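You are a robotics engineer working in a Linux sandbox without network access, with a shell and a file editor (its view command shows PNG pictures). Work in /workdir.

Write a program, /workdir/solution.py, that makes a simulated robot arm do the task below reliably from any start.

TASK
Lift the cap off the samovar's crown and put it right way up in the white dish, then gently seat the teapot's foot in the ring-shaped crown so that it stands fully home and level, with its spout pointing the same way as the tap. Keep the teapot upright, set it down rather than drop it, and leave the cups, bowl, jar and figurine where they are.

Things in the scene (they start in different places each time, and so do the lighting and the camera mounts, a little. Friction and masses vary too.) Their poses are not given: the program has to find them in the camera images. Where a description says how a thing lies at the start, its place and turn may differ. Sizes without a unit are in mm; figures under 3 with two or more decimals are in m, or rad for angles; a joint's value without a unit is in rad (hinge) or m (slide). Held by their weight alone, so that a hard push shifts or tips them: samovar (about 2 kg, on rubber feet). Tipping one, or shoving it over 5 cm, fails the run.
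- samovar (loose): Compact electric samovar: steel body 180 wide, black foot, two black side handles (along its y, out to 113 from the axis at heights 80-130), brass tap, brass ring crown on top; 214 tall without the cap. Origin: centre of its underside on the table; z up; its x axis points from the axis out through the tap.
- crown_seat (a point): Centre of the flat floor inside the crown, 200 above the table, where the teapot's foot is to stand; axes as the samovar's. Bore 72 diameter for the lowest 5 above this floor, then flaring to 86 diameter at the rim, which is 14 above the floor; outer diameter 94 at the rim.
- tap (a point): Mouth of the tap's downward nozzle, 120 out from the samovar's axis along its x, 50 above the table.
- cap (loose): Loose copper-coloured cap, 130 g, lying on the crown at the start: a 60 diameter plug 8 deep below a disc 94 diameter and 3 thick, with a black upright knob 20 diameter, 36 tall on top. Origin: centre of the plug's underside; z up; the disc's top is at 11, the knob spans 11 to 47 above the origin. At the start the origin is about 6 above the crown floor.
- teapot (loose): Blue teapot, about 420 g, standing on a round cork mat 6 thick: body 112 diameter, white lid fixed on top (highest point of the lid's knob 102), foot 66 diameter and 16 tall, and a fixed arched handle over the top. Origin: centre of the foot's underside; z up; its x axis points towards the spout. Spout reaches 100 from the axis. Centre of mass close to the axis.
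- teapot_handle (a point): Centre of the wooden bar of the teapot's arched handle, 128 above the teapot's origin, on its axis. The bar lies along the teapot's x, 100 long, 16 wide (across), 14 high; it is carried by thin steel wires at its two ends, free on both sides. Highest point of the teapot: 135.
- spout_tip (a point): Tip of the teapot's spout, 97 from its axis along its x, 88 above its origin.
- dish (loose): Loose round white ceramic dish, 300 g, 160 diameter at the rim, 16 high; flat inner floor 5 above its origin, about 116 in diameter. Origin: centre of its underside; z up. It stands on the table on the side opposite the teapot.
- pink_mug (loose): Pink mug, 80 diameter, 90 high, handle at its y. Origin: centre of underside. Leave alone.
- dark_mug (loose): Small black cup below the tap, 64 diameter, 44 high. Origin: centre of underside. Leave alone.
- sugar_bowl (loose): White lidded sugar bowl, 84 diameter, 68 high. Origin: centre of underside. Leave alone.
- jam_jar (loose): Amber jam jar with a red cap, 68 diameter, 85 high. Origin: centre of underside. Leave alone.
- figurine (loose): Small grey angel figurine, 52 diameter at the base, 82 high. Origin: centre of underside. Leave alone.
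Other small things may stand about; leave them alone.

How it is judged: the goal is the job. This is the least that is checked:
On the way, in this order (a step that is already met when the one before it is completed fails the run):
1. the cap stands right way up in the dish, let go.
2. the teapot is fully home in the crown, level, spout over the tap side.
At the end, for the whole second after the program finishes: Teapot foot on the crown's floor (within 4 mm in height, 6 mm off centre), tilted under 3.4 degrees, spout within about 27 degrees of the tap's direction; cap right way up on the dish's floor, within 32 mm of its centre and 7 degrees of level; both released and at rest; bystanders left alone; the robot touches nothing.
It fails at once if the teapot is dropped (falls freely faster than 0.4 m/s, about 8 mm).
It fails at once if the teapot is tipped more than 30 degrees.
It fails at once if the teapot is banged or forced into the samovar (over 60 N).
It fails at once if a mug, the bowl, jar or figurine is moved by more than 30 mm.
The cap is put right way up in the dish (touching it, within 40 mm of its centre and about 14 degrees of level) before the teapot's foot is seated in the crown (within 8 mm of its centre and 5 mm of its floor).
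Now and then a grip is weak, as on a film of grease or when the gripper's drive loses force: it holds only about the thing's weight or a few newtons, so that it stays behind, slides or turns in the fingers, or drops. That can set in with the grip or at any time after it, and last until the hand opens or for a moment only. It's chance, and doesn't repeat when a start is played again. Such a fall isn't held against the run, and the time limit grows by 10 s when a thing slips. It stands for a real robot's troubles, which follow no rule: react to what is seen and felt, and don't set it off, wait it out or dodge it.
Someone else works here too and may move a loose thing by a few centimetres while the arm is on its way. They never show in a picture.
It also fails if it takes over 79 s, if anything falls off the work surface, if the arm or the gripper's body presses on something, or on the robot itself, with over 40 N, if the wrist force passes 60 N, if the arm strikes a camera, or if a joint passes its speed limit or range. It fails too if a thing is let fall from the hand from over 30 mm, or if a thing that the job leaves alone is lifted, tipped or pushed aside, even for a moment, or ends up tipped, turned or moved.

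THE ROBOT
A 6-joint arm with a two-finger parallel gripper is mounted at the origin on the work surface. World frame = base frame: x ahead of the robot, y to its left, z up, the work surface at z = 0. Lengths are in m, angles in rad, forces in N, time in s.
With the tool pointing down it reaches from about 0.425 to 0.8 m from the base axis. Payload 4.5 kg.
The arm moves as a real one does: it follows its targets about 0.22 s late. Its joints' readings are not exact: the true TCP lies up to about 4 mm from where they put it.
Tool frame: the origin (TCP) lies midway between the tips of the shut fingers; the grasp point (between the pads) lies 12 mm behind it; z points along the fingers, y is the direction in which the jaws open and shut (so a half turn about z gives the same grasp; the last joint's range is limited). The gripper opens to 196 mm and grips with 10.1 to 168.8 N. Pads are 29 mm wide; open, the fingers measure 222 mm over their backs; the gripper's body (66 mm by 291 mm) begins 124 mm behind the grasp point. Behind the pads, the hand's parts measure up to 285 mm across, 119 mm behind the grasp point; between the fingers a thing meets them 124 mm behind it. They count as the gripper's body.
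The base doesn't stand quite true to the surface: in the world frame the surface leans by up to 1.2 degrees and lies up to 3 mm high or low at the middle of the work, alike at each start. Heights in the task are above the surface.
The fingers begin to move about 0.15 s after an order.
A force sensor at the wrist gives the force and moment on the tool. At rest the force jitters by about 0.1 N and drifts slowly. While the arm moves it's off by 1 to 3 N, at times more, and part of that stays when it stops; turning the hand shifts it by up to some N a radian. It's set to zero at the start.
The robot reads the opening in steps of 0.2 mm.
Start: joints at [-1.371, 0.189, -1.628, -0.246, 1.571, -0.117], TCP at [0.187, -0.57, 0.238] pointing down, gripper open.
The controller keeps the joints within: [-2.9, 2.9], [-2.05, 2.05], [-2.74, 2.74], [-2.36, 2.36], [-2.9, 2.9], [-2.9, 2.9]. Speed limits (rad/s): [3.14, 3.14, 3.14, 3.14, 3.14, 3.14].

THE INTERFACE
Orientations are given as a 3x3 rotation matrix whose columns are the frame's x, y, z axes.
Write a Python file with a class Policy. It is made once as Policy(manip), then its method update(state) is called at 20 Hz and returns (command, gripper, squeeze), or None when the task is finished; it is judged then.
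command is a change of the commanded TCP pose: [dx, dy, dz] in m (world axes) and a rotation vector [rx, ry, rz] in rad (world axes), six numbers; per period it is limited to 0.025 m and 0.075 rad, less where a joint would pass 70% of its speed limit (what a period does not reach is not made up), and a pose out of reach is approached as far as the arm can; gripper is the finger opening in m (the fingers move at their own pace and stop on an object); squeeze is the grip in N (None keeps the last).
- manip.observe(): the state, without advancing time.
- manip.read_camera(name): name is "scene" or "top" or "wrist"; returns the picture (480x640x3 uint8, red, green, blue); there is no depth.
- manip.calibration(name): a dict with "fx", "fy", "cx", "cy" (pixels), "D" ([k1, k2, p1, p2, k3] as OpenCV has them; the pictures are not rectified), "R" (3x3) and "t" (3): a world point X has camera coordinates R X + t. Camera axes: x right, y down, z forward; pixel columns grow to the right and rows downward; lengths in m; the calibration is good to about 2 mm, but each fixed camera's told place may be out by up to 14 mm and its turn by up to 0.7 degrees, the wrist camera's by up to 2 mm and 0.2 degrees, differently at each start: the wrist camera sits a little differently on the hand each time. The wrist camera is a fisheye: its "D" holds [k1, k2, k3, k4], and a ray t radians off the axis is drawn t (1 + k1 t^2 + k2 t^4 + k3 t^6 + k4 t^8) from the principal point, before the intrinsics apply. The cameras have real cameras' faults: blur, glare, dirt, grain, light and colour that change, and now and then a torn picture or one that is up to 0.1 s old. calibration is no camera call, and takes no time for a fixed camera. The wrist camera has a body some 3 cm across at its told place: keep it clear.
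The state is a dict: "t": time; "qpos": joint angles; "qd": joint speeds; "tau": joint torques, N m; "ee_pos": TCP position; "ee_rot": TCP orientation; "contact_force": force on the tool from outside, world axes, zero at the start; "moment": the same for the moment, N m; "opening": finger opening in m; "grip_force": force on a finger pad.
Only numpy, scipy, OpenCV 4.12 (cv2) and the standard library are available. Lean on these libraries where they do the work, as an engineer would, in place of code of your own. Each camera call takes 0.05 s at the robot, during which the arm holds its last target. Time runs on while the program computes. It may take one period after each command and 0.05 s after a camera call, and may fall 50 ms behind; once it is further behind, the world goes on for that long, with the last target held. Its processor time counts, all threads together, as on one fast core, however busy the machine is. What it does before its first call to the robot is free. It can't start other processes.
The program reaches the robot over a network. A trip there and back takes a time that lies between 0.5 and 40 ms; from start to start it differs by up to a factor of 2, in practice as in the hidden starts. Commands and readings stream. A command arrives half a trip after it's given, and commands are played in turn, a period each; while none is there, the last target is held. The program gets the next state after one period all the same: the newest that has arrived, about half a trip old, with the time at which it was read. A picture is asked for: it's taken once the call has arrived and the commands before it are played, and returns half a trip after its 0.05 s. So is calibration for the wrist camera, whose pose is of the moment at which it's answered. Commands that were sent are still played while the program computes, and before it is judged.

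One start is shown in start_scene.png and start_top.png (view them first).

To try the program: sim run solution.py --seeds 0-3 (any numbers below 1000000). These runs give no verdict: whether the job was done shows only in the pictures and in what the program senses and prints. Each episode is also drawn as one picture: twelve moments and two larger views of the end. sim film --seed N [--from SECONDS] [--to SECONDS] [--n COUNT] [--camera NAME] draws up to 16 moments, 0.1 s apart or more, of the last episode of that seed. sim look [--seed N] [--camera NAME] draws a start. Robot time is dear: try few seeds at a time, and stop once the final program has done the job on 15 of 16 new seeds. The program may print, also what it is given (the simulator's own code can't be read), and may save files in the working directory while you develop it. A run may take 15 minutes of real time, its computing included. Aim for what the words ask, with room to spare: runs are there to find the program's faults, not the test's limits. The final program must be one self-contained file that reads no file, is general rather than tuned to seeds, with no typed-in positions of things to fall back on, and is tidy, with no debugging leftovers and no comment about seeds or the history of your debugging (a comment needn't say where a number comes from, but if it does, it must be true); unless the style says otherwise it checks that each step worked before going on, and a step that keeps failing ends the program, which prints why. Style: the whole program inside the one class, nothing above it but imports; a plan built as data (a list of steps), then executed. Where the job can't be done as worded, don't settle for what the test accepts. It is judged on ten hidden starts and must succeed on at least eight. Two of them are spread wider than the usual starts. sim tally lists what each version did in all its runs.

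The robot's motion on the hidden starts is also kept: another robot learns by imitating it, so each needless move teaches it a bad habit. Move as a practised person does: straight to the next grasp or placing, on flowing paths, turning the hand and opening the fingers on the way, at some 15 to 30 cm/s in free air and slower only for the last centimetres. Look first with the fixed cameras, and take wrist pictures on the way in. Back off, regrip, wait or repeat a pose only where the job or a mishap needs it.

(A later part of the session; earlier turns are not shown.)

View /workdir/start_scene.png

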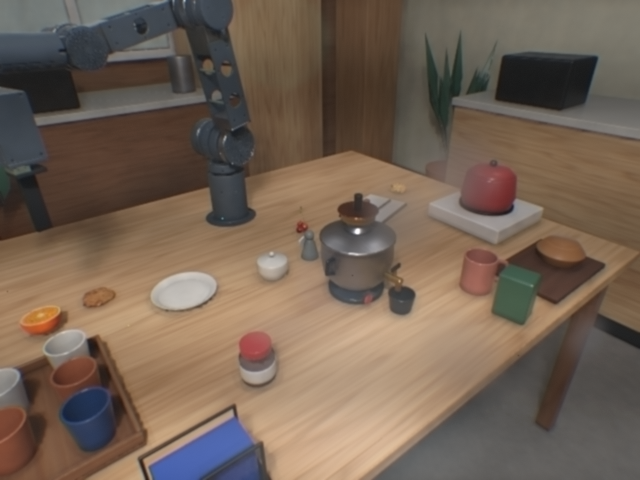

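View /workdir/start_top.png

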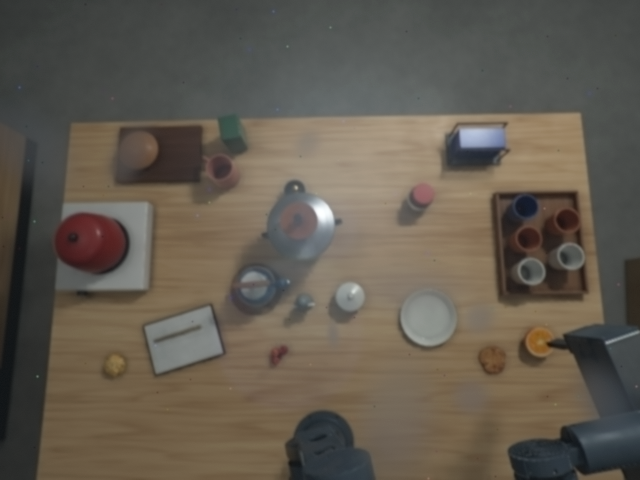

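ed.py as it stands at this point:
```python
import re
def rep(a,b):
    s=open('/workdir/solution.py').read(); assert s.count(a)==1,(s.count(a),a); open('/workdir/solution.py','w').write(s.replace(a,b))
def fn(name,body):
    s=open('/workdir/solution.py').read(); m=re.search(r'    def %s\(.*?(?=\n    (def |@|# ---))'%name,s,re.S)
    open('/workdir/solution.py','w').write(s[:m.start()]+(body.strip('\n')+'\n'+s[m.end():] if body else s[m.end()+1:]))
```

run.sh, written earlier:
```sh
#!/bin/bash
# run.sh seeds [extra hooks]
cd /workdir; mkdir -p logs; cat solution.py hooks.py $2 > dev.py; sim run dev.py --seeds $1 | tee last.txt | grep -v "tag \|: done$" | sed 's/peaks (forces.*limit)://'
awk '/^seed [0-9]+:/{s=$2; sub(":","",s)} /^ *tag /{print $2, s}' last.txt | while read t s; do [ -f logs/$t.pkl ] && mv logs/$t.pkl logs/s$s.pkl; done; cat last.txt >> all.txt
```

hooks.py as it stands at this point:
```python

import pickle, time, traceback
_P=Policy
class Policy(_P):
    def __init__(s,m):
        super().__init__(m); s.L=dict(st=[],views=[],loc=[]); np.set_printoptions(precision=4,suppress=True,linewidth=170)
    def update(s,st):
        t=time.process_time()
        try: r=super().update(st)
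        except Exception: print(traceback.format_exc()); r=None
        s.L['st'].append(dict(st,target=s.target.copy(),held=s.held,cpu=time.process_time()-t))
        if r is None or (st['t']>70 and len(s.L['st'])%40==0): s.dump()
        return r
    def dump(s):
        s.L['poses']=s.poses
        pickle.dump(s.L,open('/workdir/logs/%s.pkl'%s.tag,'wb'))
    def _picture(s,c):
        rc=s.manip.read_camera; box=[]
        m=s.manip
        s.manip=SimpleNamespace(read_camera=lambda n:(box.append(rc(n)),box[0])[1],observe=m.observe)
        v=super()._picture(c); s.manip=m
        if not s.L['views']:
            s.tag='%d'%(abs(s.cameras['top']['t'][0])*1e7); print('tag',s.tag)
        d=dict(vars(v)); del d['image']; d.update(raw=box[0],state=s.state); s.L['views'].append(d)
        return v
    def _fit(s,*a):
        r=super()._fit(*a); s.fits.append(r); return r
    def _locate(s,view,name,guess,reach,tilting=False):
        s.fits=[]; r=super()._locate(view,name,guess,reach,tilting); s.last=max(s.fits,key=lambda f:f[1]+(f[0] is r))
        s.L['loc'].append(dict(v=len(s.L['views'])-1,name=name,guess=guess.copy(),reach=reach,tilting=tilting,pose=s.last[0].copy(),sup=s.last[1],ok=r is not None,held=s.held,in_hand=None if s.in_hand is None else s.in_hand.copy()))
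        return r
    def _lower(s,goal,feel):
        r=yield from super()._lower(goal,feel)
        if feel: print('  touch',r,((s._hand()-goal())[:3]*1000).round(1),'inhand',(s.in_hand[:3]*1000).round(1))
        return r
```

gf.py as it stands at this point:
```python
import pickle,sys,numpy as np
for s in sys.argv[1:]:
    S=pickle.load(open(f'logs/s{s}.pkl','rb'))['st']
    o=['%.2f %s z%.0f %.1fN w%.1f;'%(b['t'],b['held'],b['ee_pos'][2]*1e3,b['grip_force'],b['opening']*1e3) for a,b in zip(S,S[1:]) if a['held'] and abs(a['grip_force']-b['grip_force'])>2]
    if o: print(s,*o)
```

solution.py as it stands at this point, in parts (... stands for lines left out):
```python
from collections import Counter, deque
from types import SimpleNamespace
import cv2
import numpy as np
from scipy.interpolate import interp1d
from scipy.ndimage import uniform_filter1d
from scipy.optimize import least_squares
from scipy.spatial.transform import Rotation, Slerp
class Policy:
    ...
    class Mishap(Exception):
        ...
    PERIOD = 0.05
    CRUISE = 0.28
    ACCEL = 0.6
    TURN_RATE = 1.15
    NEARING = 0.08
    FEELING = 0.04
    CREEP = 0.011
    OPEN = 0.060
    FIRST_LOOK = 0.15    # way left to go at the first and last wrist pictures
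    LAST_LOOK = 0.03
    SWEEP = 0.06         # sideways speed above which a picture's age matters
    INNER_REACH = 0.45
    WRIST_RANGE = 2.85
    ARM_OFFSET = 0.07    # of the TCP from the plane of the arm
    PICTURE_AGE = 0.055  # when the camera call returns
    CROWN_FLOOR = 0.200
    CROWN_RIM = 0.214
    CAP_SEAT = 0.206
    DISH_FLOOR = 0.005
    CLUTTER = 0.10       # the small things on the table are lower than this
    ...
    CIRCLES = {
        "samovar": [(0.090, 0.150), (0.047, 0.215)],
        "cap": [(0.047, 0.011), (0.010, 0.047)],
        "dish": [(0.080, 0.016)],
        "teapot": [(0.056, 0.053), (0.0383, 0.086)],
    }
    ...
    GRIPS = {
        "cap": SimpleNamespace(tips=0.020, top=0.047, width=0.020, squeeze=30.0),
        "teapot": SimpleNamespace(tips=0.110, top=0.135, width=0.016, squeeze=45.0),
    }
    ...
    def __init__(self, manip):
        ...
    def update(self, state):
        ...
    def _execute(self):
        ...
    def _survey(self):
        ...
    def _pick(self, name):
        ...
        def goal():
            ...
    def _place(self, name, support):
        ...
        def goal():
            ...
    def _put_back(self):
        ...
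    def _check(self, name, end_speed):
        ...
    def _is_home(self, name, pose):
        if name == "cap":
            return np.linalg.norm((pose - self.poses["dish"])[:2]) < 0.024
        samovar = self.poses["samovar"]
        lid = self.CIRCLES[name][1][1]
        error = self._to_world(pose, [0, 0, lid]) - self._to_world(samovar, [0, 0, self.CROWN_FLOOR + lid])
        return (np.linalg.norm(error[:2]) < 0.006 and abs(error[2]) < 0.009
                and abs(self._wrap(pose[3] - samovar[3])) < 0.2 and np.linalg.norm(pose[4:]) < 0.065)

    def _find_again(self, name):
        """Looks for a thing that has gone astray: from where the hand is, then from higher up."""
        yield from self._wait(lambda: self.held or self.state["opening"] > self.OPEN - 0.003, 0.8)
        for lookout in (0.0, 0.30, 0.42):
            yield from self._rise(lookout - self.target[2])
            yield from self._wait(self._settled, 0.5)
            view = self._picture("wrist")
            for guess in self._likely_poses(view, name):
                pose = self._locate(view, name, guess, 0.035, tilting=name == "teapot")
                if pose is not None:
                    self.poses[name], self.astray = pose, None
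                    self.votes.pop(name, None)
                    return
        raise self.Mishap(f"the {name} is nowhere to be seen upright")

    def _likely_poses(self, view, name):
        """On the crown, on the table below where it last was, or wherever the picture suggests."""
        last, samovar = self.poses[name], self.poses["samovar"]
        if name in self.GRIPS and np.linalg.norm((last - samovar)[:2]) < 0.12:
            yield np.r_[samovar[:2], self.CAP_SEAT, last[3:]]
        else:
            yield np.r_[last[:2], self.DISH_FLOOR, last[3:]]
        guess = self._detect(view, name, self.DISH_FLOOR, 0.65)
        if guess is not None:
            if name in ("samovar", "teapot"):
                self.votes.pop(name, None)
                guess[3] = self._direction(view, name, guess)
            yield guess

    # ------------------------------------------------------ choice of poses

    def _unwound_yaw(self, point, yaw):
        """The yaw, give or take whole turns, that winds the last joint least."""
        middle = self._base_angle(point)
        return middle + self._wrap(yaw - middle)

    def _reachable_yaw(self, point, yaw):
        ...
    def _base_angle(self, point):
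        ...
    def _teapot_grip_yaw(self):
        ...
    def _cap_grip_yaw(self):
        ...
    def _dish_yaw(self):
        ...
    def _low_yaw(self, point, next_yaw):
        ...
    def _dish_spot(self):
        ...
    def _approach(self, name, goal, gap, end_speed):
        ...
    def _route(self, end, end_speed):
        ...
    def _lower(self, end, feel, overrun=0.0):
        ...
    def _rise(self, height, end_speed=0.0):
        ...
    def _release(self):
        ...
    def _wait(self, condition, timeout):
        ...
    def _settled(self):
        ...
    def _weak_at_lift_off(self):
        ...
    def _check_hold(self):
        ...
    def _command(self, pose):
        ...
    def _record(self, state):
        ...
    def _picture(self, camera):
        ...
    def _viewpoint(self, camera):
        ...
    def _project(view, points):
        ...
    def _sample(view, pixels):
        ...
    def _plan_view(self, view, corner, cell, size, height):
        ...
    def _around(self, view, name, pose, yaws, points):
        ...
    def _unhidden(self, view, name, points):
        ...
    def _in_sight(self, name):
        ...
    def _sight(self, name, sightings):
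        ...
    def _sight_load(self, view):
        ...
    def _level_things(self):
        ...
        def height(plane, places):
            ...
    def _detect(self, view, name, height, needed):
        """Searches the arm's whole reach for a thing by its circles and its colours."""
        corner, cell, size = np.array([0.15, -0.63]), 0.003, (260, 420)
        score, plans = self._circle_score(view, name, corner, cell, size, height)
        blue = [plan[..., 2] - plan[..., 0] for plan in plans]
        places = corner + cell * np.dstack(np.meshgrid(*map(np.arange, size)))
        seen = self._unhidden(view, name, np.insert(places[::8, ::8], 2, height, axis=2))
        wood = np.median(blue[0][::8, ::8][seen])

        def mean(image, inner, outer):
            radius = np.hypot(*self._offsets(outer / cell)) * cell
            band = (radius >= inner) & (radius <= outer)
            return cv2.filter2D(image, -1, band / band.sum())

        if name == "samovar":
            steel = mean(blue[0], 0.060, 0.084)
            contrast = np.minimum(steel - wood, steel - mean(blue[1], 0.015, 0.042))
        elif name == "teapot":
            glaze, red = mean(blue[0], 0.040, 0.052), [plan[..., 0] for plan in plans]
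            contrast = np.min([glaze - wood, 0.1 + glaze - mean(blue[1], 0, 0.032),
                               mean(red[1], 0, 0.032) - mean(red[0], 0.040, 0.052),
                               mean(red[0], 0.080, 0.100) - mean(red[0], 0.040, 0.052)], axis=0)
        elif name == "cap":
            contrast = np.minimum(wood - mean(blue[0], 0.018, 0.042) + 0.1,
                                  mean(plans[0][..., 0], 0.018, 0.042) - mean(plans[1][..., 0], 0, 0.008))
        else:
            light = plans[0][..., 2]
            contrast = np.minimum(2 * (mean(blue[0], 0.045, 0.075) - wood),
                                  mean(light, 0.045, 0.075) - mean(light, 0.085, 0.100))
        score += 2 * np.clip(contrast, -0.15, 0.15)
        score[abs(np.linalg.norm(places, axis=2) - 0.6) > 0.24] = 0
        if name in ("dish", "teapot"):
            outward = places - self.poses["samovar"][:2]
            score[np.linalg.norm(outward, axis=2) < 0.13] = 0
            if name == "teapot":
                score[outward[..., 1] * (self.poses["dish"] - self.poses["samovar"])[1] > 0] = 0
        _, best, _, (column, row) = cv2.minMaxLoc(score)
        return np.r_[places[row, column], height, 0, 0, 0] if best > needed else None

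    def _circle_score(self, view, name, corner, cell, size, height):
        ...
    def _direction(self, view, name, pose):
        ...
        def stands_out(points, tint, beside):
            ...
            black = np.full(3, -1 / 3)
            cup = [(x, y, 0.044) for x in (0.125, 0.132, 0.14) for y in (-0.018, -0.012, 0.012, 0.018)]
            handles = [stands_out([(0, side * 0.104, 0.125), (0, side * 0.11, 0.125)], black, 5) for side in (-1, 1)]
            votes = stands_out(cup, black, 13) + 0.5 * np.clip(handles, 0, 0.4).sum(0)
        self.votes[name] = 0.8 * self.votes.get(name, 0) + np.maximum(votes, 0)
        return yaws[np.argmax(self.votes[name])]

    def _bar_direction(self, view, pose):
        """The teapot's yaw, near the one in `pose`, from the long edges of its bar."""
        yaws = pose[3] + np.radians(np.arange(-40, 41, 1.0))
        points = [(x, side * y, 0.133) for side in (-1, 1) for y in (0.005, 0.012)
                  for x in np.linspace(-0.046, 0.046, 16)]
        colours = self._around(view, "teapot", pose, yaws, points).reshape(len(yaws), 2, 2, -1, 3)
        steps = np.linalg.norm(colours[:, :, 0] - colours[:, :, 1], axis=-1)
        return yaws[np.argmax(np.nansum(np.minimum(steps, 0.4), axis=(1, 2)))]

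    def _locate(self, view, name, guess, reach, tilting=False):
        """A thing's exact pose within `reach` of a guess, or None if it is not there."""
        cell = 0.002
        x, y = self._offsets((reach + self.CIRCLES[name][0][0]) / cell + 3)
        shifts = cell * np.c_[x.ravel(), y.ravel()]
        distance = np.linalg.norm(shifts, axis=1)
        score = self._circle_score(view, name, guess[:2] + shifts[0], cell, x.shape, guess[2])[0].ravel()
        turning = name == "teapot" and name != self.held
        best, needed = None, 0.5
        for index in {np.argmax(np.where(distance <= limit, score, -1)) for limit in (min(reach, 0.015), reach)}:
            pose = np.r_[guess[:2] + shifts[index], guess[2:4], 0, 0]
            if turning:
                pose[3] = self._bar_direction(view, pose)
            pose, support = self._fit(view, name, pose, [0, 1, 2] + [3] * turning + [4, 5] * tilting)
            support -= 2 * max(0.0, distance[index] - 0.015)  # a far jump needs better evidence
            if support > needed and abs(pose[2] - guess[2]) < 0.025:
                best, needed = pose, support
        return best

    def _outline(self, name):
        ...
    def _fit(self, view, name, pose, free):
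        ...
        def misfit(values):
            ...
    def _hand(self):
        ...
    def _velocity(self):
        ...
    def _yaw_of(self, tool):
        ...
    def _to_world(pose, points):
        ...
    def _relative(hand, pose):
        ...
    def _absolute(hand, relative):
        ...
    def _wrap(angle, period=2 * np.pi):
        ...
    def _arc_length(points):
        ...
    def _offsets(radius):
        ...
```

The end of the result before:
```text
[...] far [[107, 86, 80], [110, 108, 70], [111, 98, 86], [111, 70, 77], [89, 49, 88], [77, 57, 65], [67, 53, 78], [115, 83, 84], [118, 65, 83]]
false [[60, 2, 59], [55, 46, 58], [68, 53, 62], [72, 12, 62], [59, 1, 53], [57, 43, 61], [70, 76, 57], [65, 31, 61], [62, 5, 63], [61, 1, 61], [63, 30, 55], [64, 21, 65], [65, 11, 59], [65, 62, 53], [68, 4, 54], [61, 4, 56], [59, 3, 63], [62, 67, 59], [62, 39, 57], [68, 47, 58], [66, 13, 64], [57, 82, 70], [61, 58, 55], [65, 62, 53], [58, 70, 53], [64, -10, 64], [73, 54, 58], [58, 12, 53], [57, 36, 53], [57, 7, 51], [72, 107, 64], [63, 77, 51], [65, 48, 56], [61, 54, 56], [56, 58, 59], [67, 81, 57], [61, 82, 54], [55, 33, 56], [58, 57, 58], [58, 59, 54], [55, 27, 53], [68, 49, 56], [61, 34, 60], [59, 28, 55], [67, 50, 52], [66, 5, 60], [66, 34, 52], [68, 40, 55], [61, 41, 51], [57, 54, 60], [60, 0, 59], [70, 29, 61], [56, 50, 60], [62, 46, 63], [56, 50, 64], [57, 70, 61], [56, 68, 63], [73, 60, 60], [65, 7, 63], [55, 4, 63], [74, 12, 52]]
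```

```bash
cd /workdir; python3 - <<'E'
from ed import *
rep('def _locate(self, view, name, guess, reach, tilting=False)','def _locate(self, view, name, guess, reach, tilting=False, needed=0.5)')
rep('best, needed = None, 0.5','best = None')
rep('''            for guess in self._likely_poses(view, name):
                pose = self._locate(view, name, guess, 0.035, tilting=name == "teapot")
                if pose is not None:
''','''            for guess, needed in self._likely_poses(view, name):
                pose = self._locate(view, name, guess, 0.035, name == "teapot", needed)
                if pose is not None and (name != "cap" or self._knob_shows(view, pose)):
''')
fn('_likely_poses','''
    def _likely_poses(self, view, name):
        """On the crown, or wherever on the table the picture suggests; each with the fit it needs."""
        last, samovar = self.poses[name], self.poses["samovar"]
        if name in self.GRIPS and np.linalg.norm((last - samovar)[:2]) < 0.15:
            yield np.r_[samovar[:2], self.CAP_SEAT, last[3:]], 0.5
        guess = self._detect(view, name, self.DISH_FLOOR, 0.6)
        if guess is not None:
            if name in ("samovar", "teapot"):
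                self.votes.pop(name, None)
                guess[3] = self._direction(view, name, guess)
                if self.votes[name].max() < 0.25:  # the spout or tap is hidden
                    guess[3] = last[3]
            yield guess, 0.65
        if name != "cap":
            yield np.r_[last[:2], self.DISH_FLOOR, last[3:]], 0.7
''')
rep('''    def _bar_direction(self''','''    def _knob_shows(self, view, pose):
        """Tells an upright cap from the empty crown and other rings of its size."""
        points = [(0.028, 0, 0.011)] + [(0.004, 0, z) for z in (0.016, 0.028, 0.040)]
        red = np.ma.masked_invalid(self._around(view, "cap", pose, np.arange(12) * np.pi / 6, points)[..., 0])
        return bool(np.ma.median(red[:, 0]) - red[:, 1:].mean(0).min() > 0.17)

    def _bar_direction(self''')
rep('''        if name in ("dish", "teapot"):
            outward = places - self.poses["samovar"][:2]
            score[np.linalg.norm(outward, axis=2) < 0.13] = 0
            if name == "teapot":
''','''        if name == "cap":
            score[np.linalg.norm(places - self.poses["cap"][:2], axis=2) > 0.2] = 0
        elif name != "samovar":
            outward = places - self.poses["samovar"][:2]
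            score[np.linalg.norm(outward, axis=2) < 0.13] = 0
            if name == "teapot":  # it stands on the side opposite the dish
''')
s=open('hooks.py').read().replace('reach,tilting=False):','reach,tilting=False,needed=.5):').replace('_locate(view,name,guess,reach,tilting)','_locate(view,name,guess,reach,tilting,needed)');open('hooks.py','w').write(s)
E
./run.sh 14,38,39,71,57,34,64,47;python3 gf.py 14 38 39 71 57 34 64 47
```

```text
seed 14: ran (9.35 s, 0.17 s of it while the program computed)
   {'wrist_N': 3.48, 'joint_speed': 0.2}
    Traceback (most recent call last):
      File "/workdir/dev.py", line 839, in update
        try: r=super().update(st)
               ~~~~~~~~~~~~~~^^^^
      File "/workdir/dev.py", line 91, in update
        return next(self.commands, None)
      File "/workdir/dev.py", line 99, in _execute
        yield from action(*arguments)
      File "/workdir/dev.py", line 183, in _place
        touched = yield from self._lower(goal(), feel=True, overrun=0.028)
                             ~~~~~~~~~~~^^^^^^^^^^^^^^^^^^^^^^^^^^^^^^^^^^
    TypeError: Policy._lower() got an unexpected keyword argument 'overrun'
seed 38: ran (8.33 s, 0.17 s of it while the program computed)
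   {'wrist_N': 3.28, 'joint_speed': 0.45}; upsets: ['dish was moved 34 mm at 1.1 s']
    Traceback (most recent call last):
      File "/workdir/dev.py", line 839, in update
        try: r=super().update(st)
               ~~~~~~~~~~~~~~^^^^
      File "/workdir/dev.py", line 91, in update
        return next(self.commands, None)
      File "/workdir/dev.py", line 99, in _execute
        yield from action(*arguments)
      File "/workdir/dev.py", line 183, in _place
        touched = yield from self._lower(goal(), feel=True, overrun=0.028)
                             ~~~~~~~~~~~^^^^^^^^^^^^^^^^^^^^^^^^^^^^^^^^^^
    TypeError: Policy._lower() got an unexpected keyword argument 'overrun'
seed 39: ran (8.56 s, 0.17 s of it while the program computed)
   {'wrist_N': 3.26, 'joint_speed': 0.23}
    Traceback (most recent call last):
      File "/workdir/dev.py", line 839, in update
        try: r=super().update(st)
               ~~~~~~~~~~~~~~^^^^
      File "/workdir/dev.py", line 91, in update
        return next(self.commands, None)
      File "/workdir/dev.py", line 99, in _execute
        yield from action(*arguments)
      File "/workdir/dev.py", line 183, in _place
        touched = yield from self._lower(goal(), feel=True, overrun=0.028)
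                             ~~~~~~~~~~~^^^^^^^^^^^^^^^^^^^^^^^^^^^^^^^^^^
    TypeError: Policy._lower() got an unexpected keyword argument 'overrun'
seed 71: ran (8.8 s, 0.17 s of it while the program computed)
   {'wrist_N': 3.76, 'joint_speed': 0.25}; upsets: ['dish was moved 26 mm at 4.7 s']
    Traceback (most recent call last):
      File "/workdir/dev.py", line 839, in update
        try: r=super().update(st)
               ~~~~~~~~~~~~~~^^^^
      File "/workdir/dev.py", line 91, in update
        return next(self.commands, None)
      File "/workdir/dev.py", line 99, in _execute
        yield from action(*arguments)
      File "/workdir/dev.py", line 183, in _place
        touched = yield from self._lower(goal(), feel=True, overrun=0.028)
                             ~~~~~~~~~~~^^^^^^^^^^^^^^^^^^^^^^^^^^^^^^^^^^
    TypeError: Policy._lower() got an unexpected keyword argument 'overrun'
seed 57: ran (9.01 s, 0.16 s of it while the program computed)
   {'wrist_N': 3.43, 'joint_speed': 0.47}
    Traceback (most recent call last):
      File "/workdir/dev.py", line 839, in update
        try: r=super().update(st)
               ~~~~~~~~~~~~~~^^^^
      File "/workdir/dev.py", line 91, in update
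        return next(self.commands, None)
      File "/workdir/dev.py", line 99, in _execute
        yield from action(*arguments)
      File "/workdir/dev.py", line 183, in _place
        touched = yield from self._lower(goal(), feel=True, overrun=0.028)
                             ~~~~~~~~~~~^^^^^^^^^^^^^^^^^^^^^^^^^^^^^^^^^^
    TypeError: Policy._lower() got an unexpected keyword argument 'overrun'
seed 34: ran (8.79 s, 0.16 s of it while the program computed)
   {'wrist_N': 3.42, 'joint_speed': 0.22}
    Traceback (most recent call last):
      File "/workdir/dev.py", line 839, in update
        try: r=super().update(st)
               ~~~~~~~~~~~~~~^^^^
      File "/workdir/dev.py", line 91, in update
        return next(self.commands, None)
      File "/workdir/dev.py", line 99, in _execute
        yield from action(*arguments)
      File "/workdir/dev.py", line 183, in _place
        touched = yield from self._lower(goal(), feel=True, overrun=0.028)
                             ~~~~~~~~~~~^^^^^^^^^^^^^^^^^^^^^^^^^^^^^^^^^^
    TypeError: Policy._lower() got an unexpected keyword argument 'overrun'
seed 64: ran (9.01 s, 0.17 s of it while the program computed)
   {'wrist_N': 3.36, 'joint_speed': 0.22}; upsets: ['dish was moved 25 mm at 6.1 s']
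    Traceback (most recent call last):
      File "/workdir/dev.py", line 839, in update
        try: r=super().update(st)
               ~~~~~~~~~~~~~~^^^^
      File "/workdir/dev.py", line 91, in update
        return next(self.commands, None)
      File "/workdir/dev.py", line 99, in _execute
        yield from action(*arguments)
      File "/workdir/dev.py", line 183, in _place
        touched = yield from self._lower(goal(), feel=True, overrun=0.028)
                             ~~~~~~~~~~~^^^^^^^^^^^^^^^^^^^^^^^^^^^^^^^^^^
    TypeError: Policy._lower() got an unexpected keyword argument 'overrun'
seed 47: ran (8.93 s, 0.17 s of it while the program computed)
   {'wrist_N': 3.61, 'joint_speed': 0.32}
    Traceback (most recent call last):
      File "/workdir/dev.py", line 839, in update
        try: r=super().update(st)
               ~~~~~~~~~~~~~~^^^^
      File "/workdir/dev.py", line 91, in update
        return next(self.commands, None)
      File "/workdir/dev.py", line 99, in _execute
        yield from action(*arguments)
      File "/workdir/dev.py", line 183, in _place
        touched = yield from self._lower(goal(), feel=True, overrun=0.028)
                             ~~~~~~~~~~~^^^^^^^^^^^^^^^^^^^^^^^^^^^^^^^^^^
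    TypeError: Policy._lower() got an unexpected keyword argument 'overrun'
8 run
```

```bash
cd /workdir; sed -i 's/def _lower(s,goal,feel)/def _lower(s,goal,feel,overrun=0.)/; s/_lower(goal,feel)$/_lower(goal,feel,overrun)/; s/s._hand()-goal()/s._hand()-goal/' hooks.py; ./run.sh 14; grep -q Traceback last.txt || ./run.sh 38,39,71,57,34; python3 gf.py 14 38 39 71 57 34
cat > sm.py <<'E'
# summary: final state, clearances, speed plot, end pictures
import pickle,sys
from solution import *
np.set_printoptions(precision=1,suppress=True,linewidth=190)
I=[];G=[]
for s in sys.argv[1:]:
    L=pickle.load(open(f'logs/s{s}.pkl','rb'));S=L['st'];sam=L['poses']['samovar']
    cap=[l for l in L['loc'] if l['name']=='cap'][-1]['pose'];pot=L['loc'][-1]['pose']
    prof=[(0,.06),(.04,.07),(.08,.083),(.15,.09),(.175,.04),(.195,.04),(.214,.047)];a=np.linspace(0,6.28,60)
    P=np.array([[r*np.cos(t),r*np.sin(t),z] for z in np.arange(0,.2141,.00535) for r in[np.interp(z,*zip(*prof))] for t in a]+[[0,k*.113,z] for k in(-1,1) for z in np.arange(.08,.131,.005)]);P=Policy._to_world(sam,P)
    cb=cf=cl=1
    for st in S:
        q=(P-st['ee_pos'])@st['ee_rot'];box=lambda c,h:np.linalg.norm(np.maximum(abs(q-c)-h,0),axis=1).min()
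        cb=min(cb,box([0,0,-.2],[.033,.146,.069]));d=np.linalg.norm(st['ee_pos'][:2]-sam[:2])
        if d>.02:
            cf=min(cf,box([0,0,-.07],[.015,st['opening']/2+.02,.07]))
            for r,z0,z1 in {'cap':[(.047,.009,.012),(.03,.012,.02)],'teapot':[(.033,.09,.11),(.056,.03,.085)],None:[]}[st['held']]:
                cl=min(cl,np.hypot(np.maximum(np.hypot(q[:,0],q[:,1])-r,0),np.maximum(np.maximum(z0-q[:,2],q[:,2]-z1),0)).min())
    print(s,'cap off',(cap-L['poses']['dish'])[:2]*1e3,'lid off',(Policy._to_world(pot,[0,0,.086])-sam[:3]-[0,0,.286])*1e3,'yaw,tilt',np.degrees(np.r_[Policy._wrap(pot[3]-sam[3]),pot[4:]]),'clear body/finger/load %.0f %.0f %.0f'%(cb*1e3,cf*1e3,cl*1e3),'q6 %.2f'%max(abs(x['qpos'][5]) for x in S),'pics',len(L['views']),'rej',sum(not l['ok'] for l in L['loc']))
    I.append(cv2.putText(L['views'][-1]['raw'][70:340,170:470,::-1].copy(),s,(5,22),0,.7,(255,0,255),2))
    T=np.array([x['t'] for x in S]);X=np.array([x['ee_pos'] for x in S]);V=np.linalg.norm(np.diff(X,axis=0),axis=1)/np.maximum(np.diff(T),1e-3);g=np.full((110,1200,3),255,np.uint8)
    cv2.line(g,(0,15),(1200,15),(200,200,200));cv2.polylines(g,[np.c_[T[1:]*45,105-V*300].astype(np.int32)],False,(0,0,0),1,cv2.LINE_AA);G.append(g)
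while len(I)%4:I.append(I[0]*0)
cv2.imwrite('m.png',np.vstack([np.hstack(I[i:i+4]) for i in range(0,len(I),4)]+G[:3]))
E
python3 sm.py 14 38 39 71 57 34
```

View /workdir/m.png

```text
seed 14: ran (22.56 s, 0.17 s of it while the program computed)
   {'wrist_N': 7.83, 'joint_speed': 0.33}
      touch True [1.  0.4 1.6] inhand [ -0.8  -1.6 -24.3]
      touch True [ 0.6 -0.2 -1.3] inhand [   1.    -1.4 -110. ]
1 run
seed 38: ran (22.07 s, 0.21 s of it while the program computed)
   {'wrist_N': 11.58, 'joint_speed': 0.45}; upsets: ['dish was moved 34 mm at 1.1 s']
      touch True [ 0.9 -1.4 -0.6] inhand [ -0.1  -1.  -20.8]
      touch True [ 0.6 -0.3  0.9] inhand [  -0.3   -1.4 -110.1]
seed 39: ran (19.78 s, 0.15 s of it while the program computed)
   {'wrist_N': 9.21, 'joint_speed': 0.34}
      touch True [ 1.3  0.4 -1.8] inhand [ -0.3  -2.  -21.2]
      touch True [ 0.8 -0.3 -2.4] inhand [   0.2   -1.7 -111.6]
seed 71: ran (28.08 s, 0.59 s of it while the program computed)
   {'wrist_N': 10.77, 'joint_speed': 0.53}; upsets: ['dish was moved 26 mm at 4.7 s']
      touch True [ 0.8 -0.1 -1.3] inhand [ -0.1  -0.2 -20.6]
    7.2 s: put the cap in the dish: the grip on the cap is weak
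    9.4 s: pick up the cap: the cap is nowhere to be seen upright
      touch True [1.6 0.1 1.9] inhand [ -0.5  -1.5 -20.7]
      touch True [ 0.8 -0.1  1.2] inhand [  -1.4   -0.1 -113.4]
seed 57: ran (21.76 s, 0.21 s of it while the program computed)
   {'wrist_N': 10.04, 'joint_speed': 0.47}
      touch True [ 1.  -1.2  1.3] inhand [ -0.3  -1.  -20. ]
      touch True [ 0.9 -0.2 -0.8] inhand [   0.8   -0.8 -110. ]
seed 34: ran (20.28 s, 0.22 s of it while the program computed)
   {'wrist_N': 10.22, 'joint_speed': 0.5}
      touch True [ 1.5  0.4 -0.9] inhand [ -0.6  -0.8 -20.8]
      touch True [ 0.8 -0.2 -0.8] inhand [  -0.3   -0.3 -110.6]
5 run
14 6.03 cap z271 12.6N w19.6; 6.12 cap z271 30.0N w19.3;
38 15.69 teapot z385 39.8N w15.7; 15.74 teapot z386 45.1N w15.7;
71 5.22 cap z224 22.3N w19.5; 5.27 cap z224 12.3N w19.6; 5.37 cap z227 30.0N w19.3;
14 cap off [0.9 0.6] lid off [ 1.3 -0.6 -0.9] yaw,tilt [-0.2  0.3  1.7] clear body/finger/load 143 41 21 q6 2.35 pics 15 rej 1
38 cap off [ 0.3 -1.4] lid off [ 1.8 -0.6 -2.7] yaw,tilt [-0.   0.2 -1.6] clear body/finger/load 142 41 21 q6 2.76 pics 15 rej 0
39 cap off [1.  0.6] lid off [ 0.3 -0.5 -1. ] yaw,tilt [-0.3 -0.1  1.8] clear body/finger/load 46 39 19 q6 1.66 pics 14 rej 0
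71 cap off [2.8 2.9] lid off [0.8 0.3 0.4] yaw,tilt [-0.2  1.3 -0.1] clear body/finger/load 29 23 24 q6 1.91 pics 23 rej 3
57 cap off [ 0.8 -1. ] lid off [ 1.4 -0.7  3.4] yaw,tilt [ 0.4  0.9 -0.9] clear body/finger/load 36 35 20 q6 2.79 pics 16 rej 0
34 cap off [0.9 0.4] lid off [ 0.6 -0.2 -1.5] yaw,tilt [-0.5 -0.1  1.4] clear body/finger/load 66 33 21 q6 1.72 pics 14 rej 1
```

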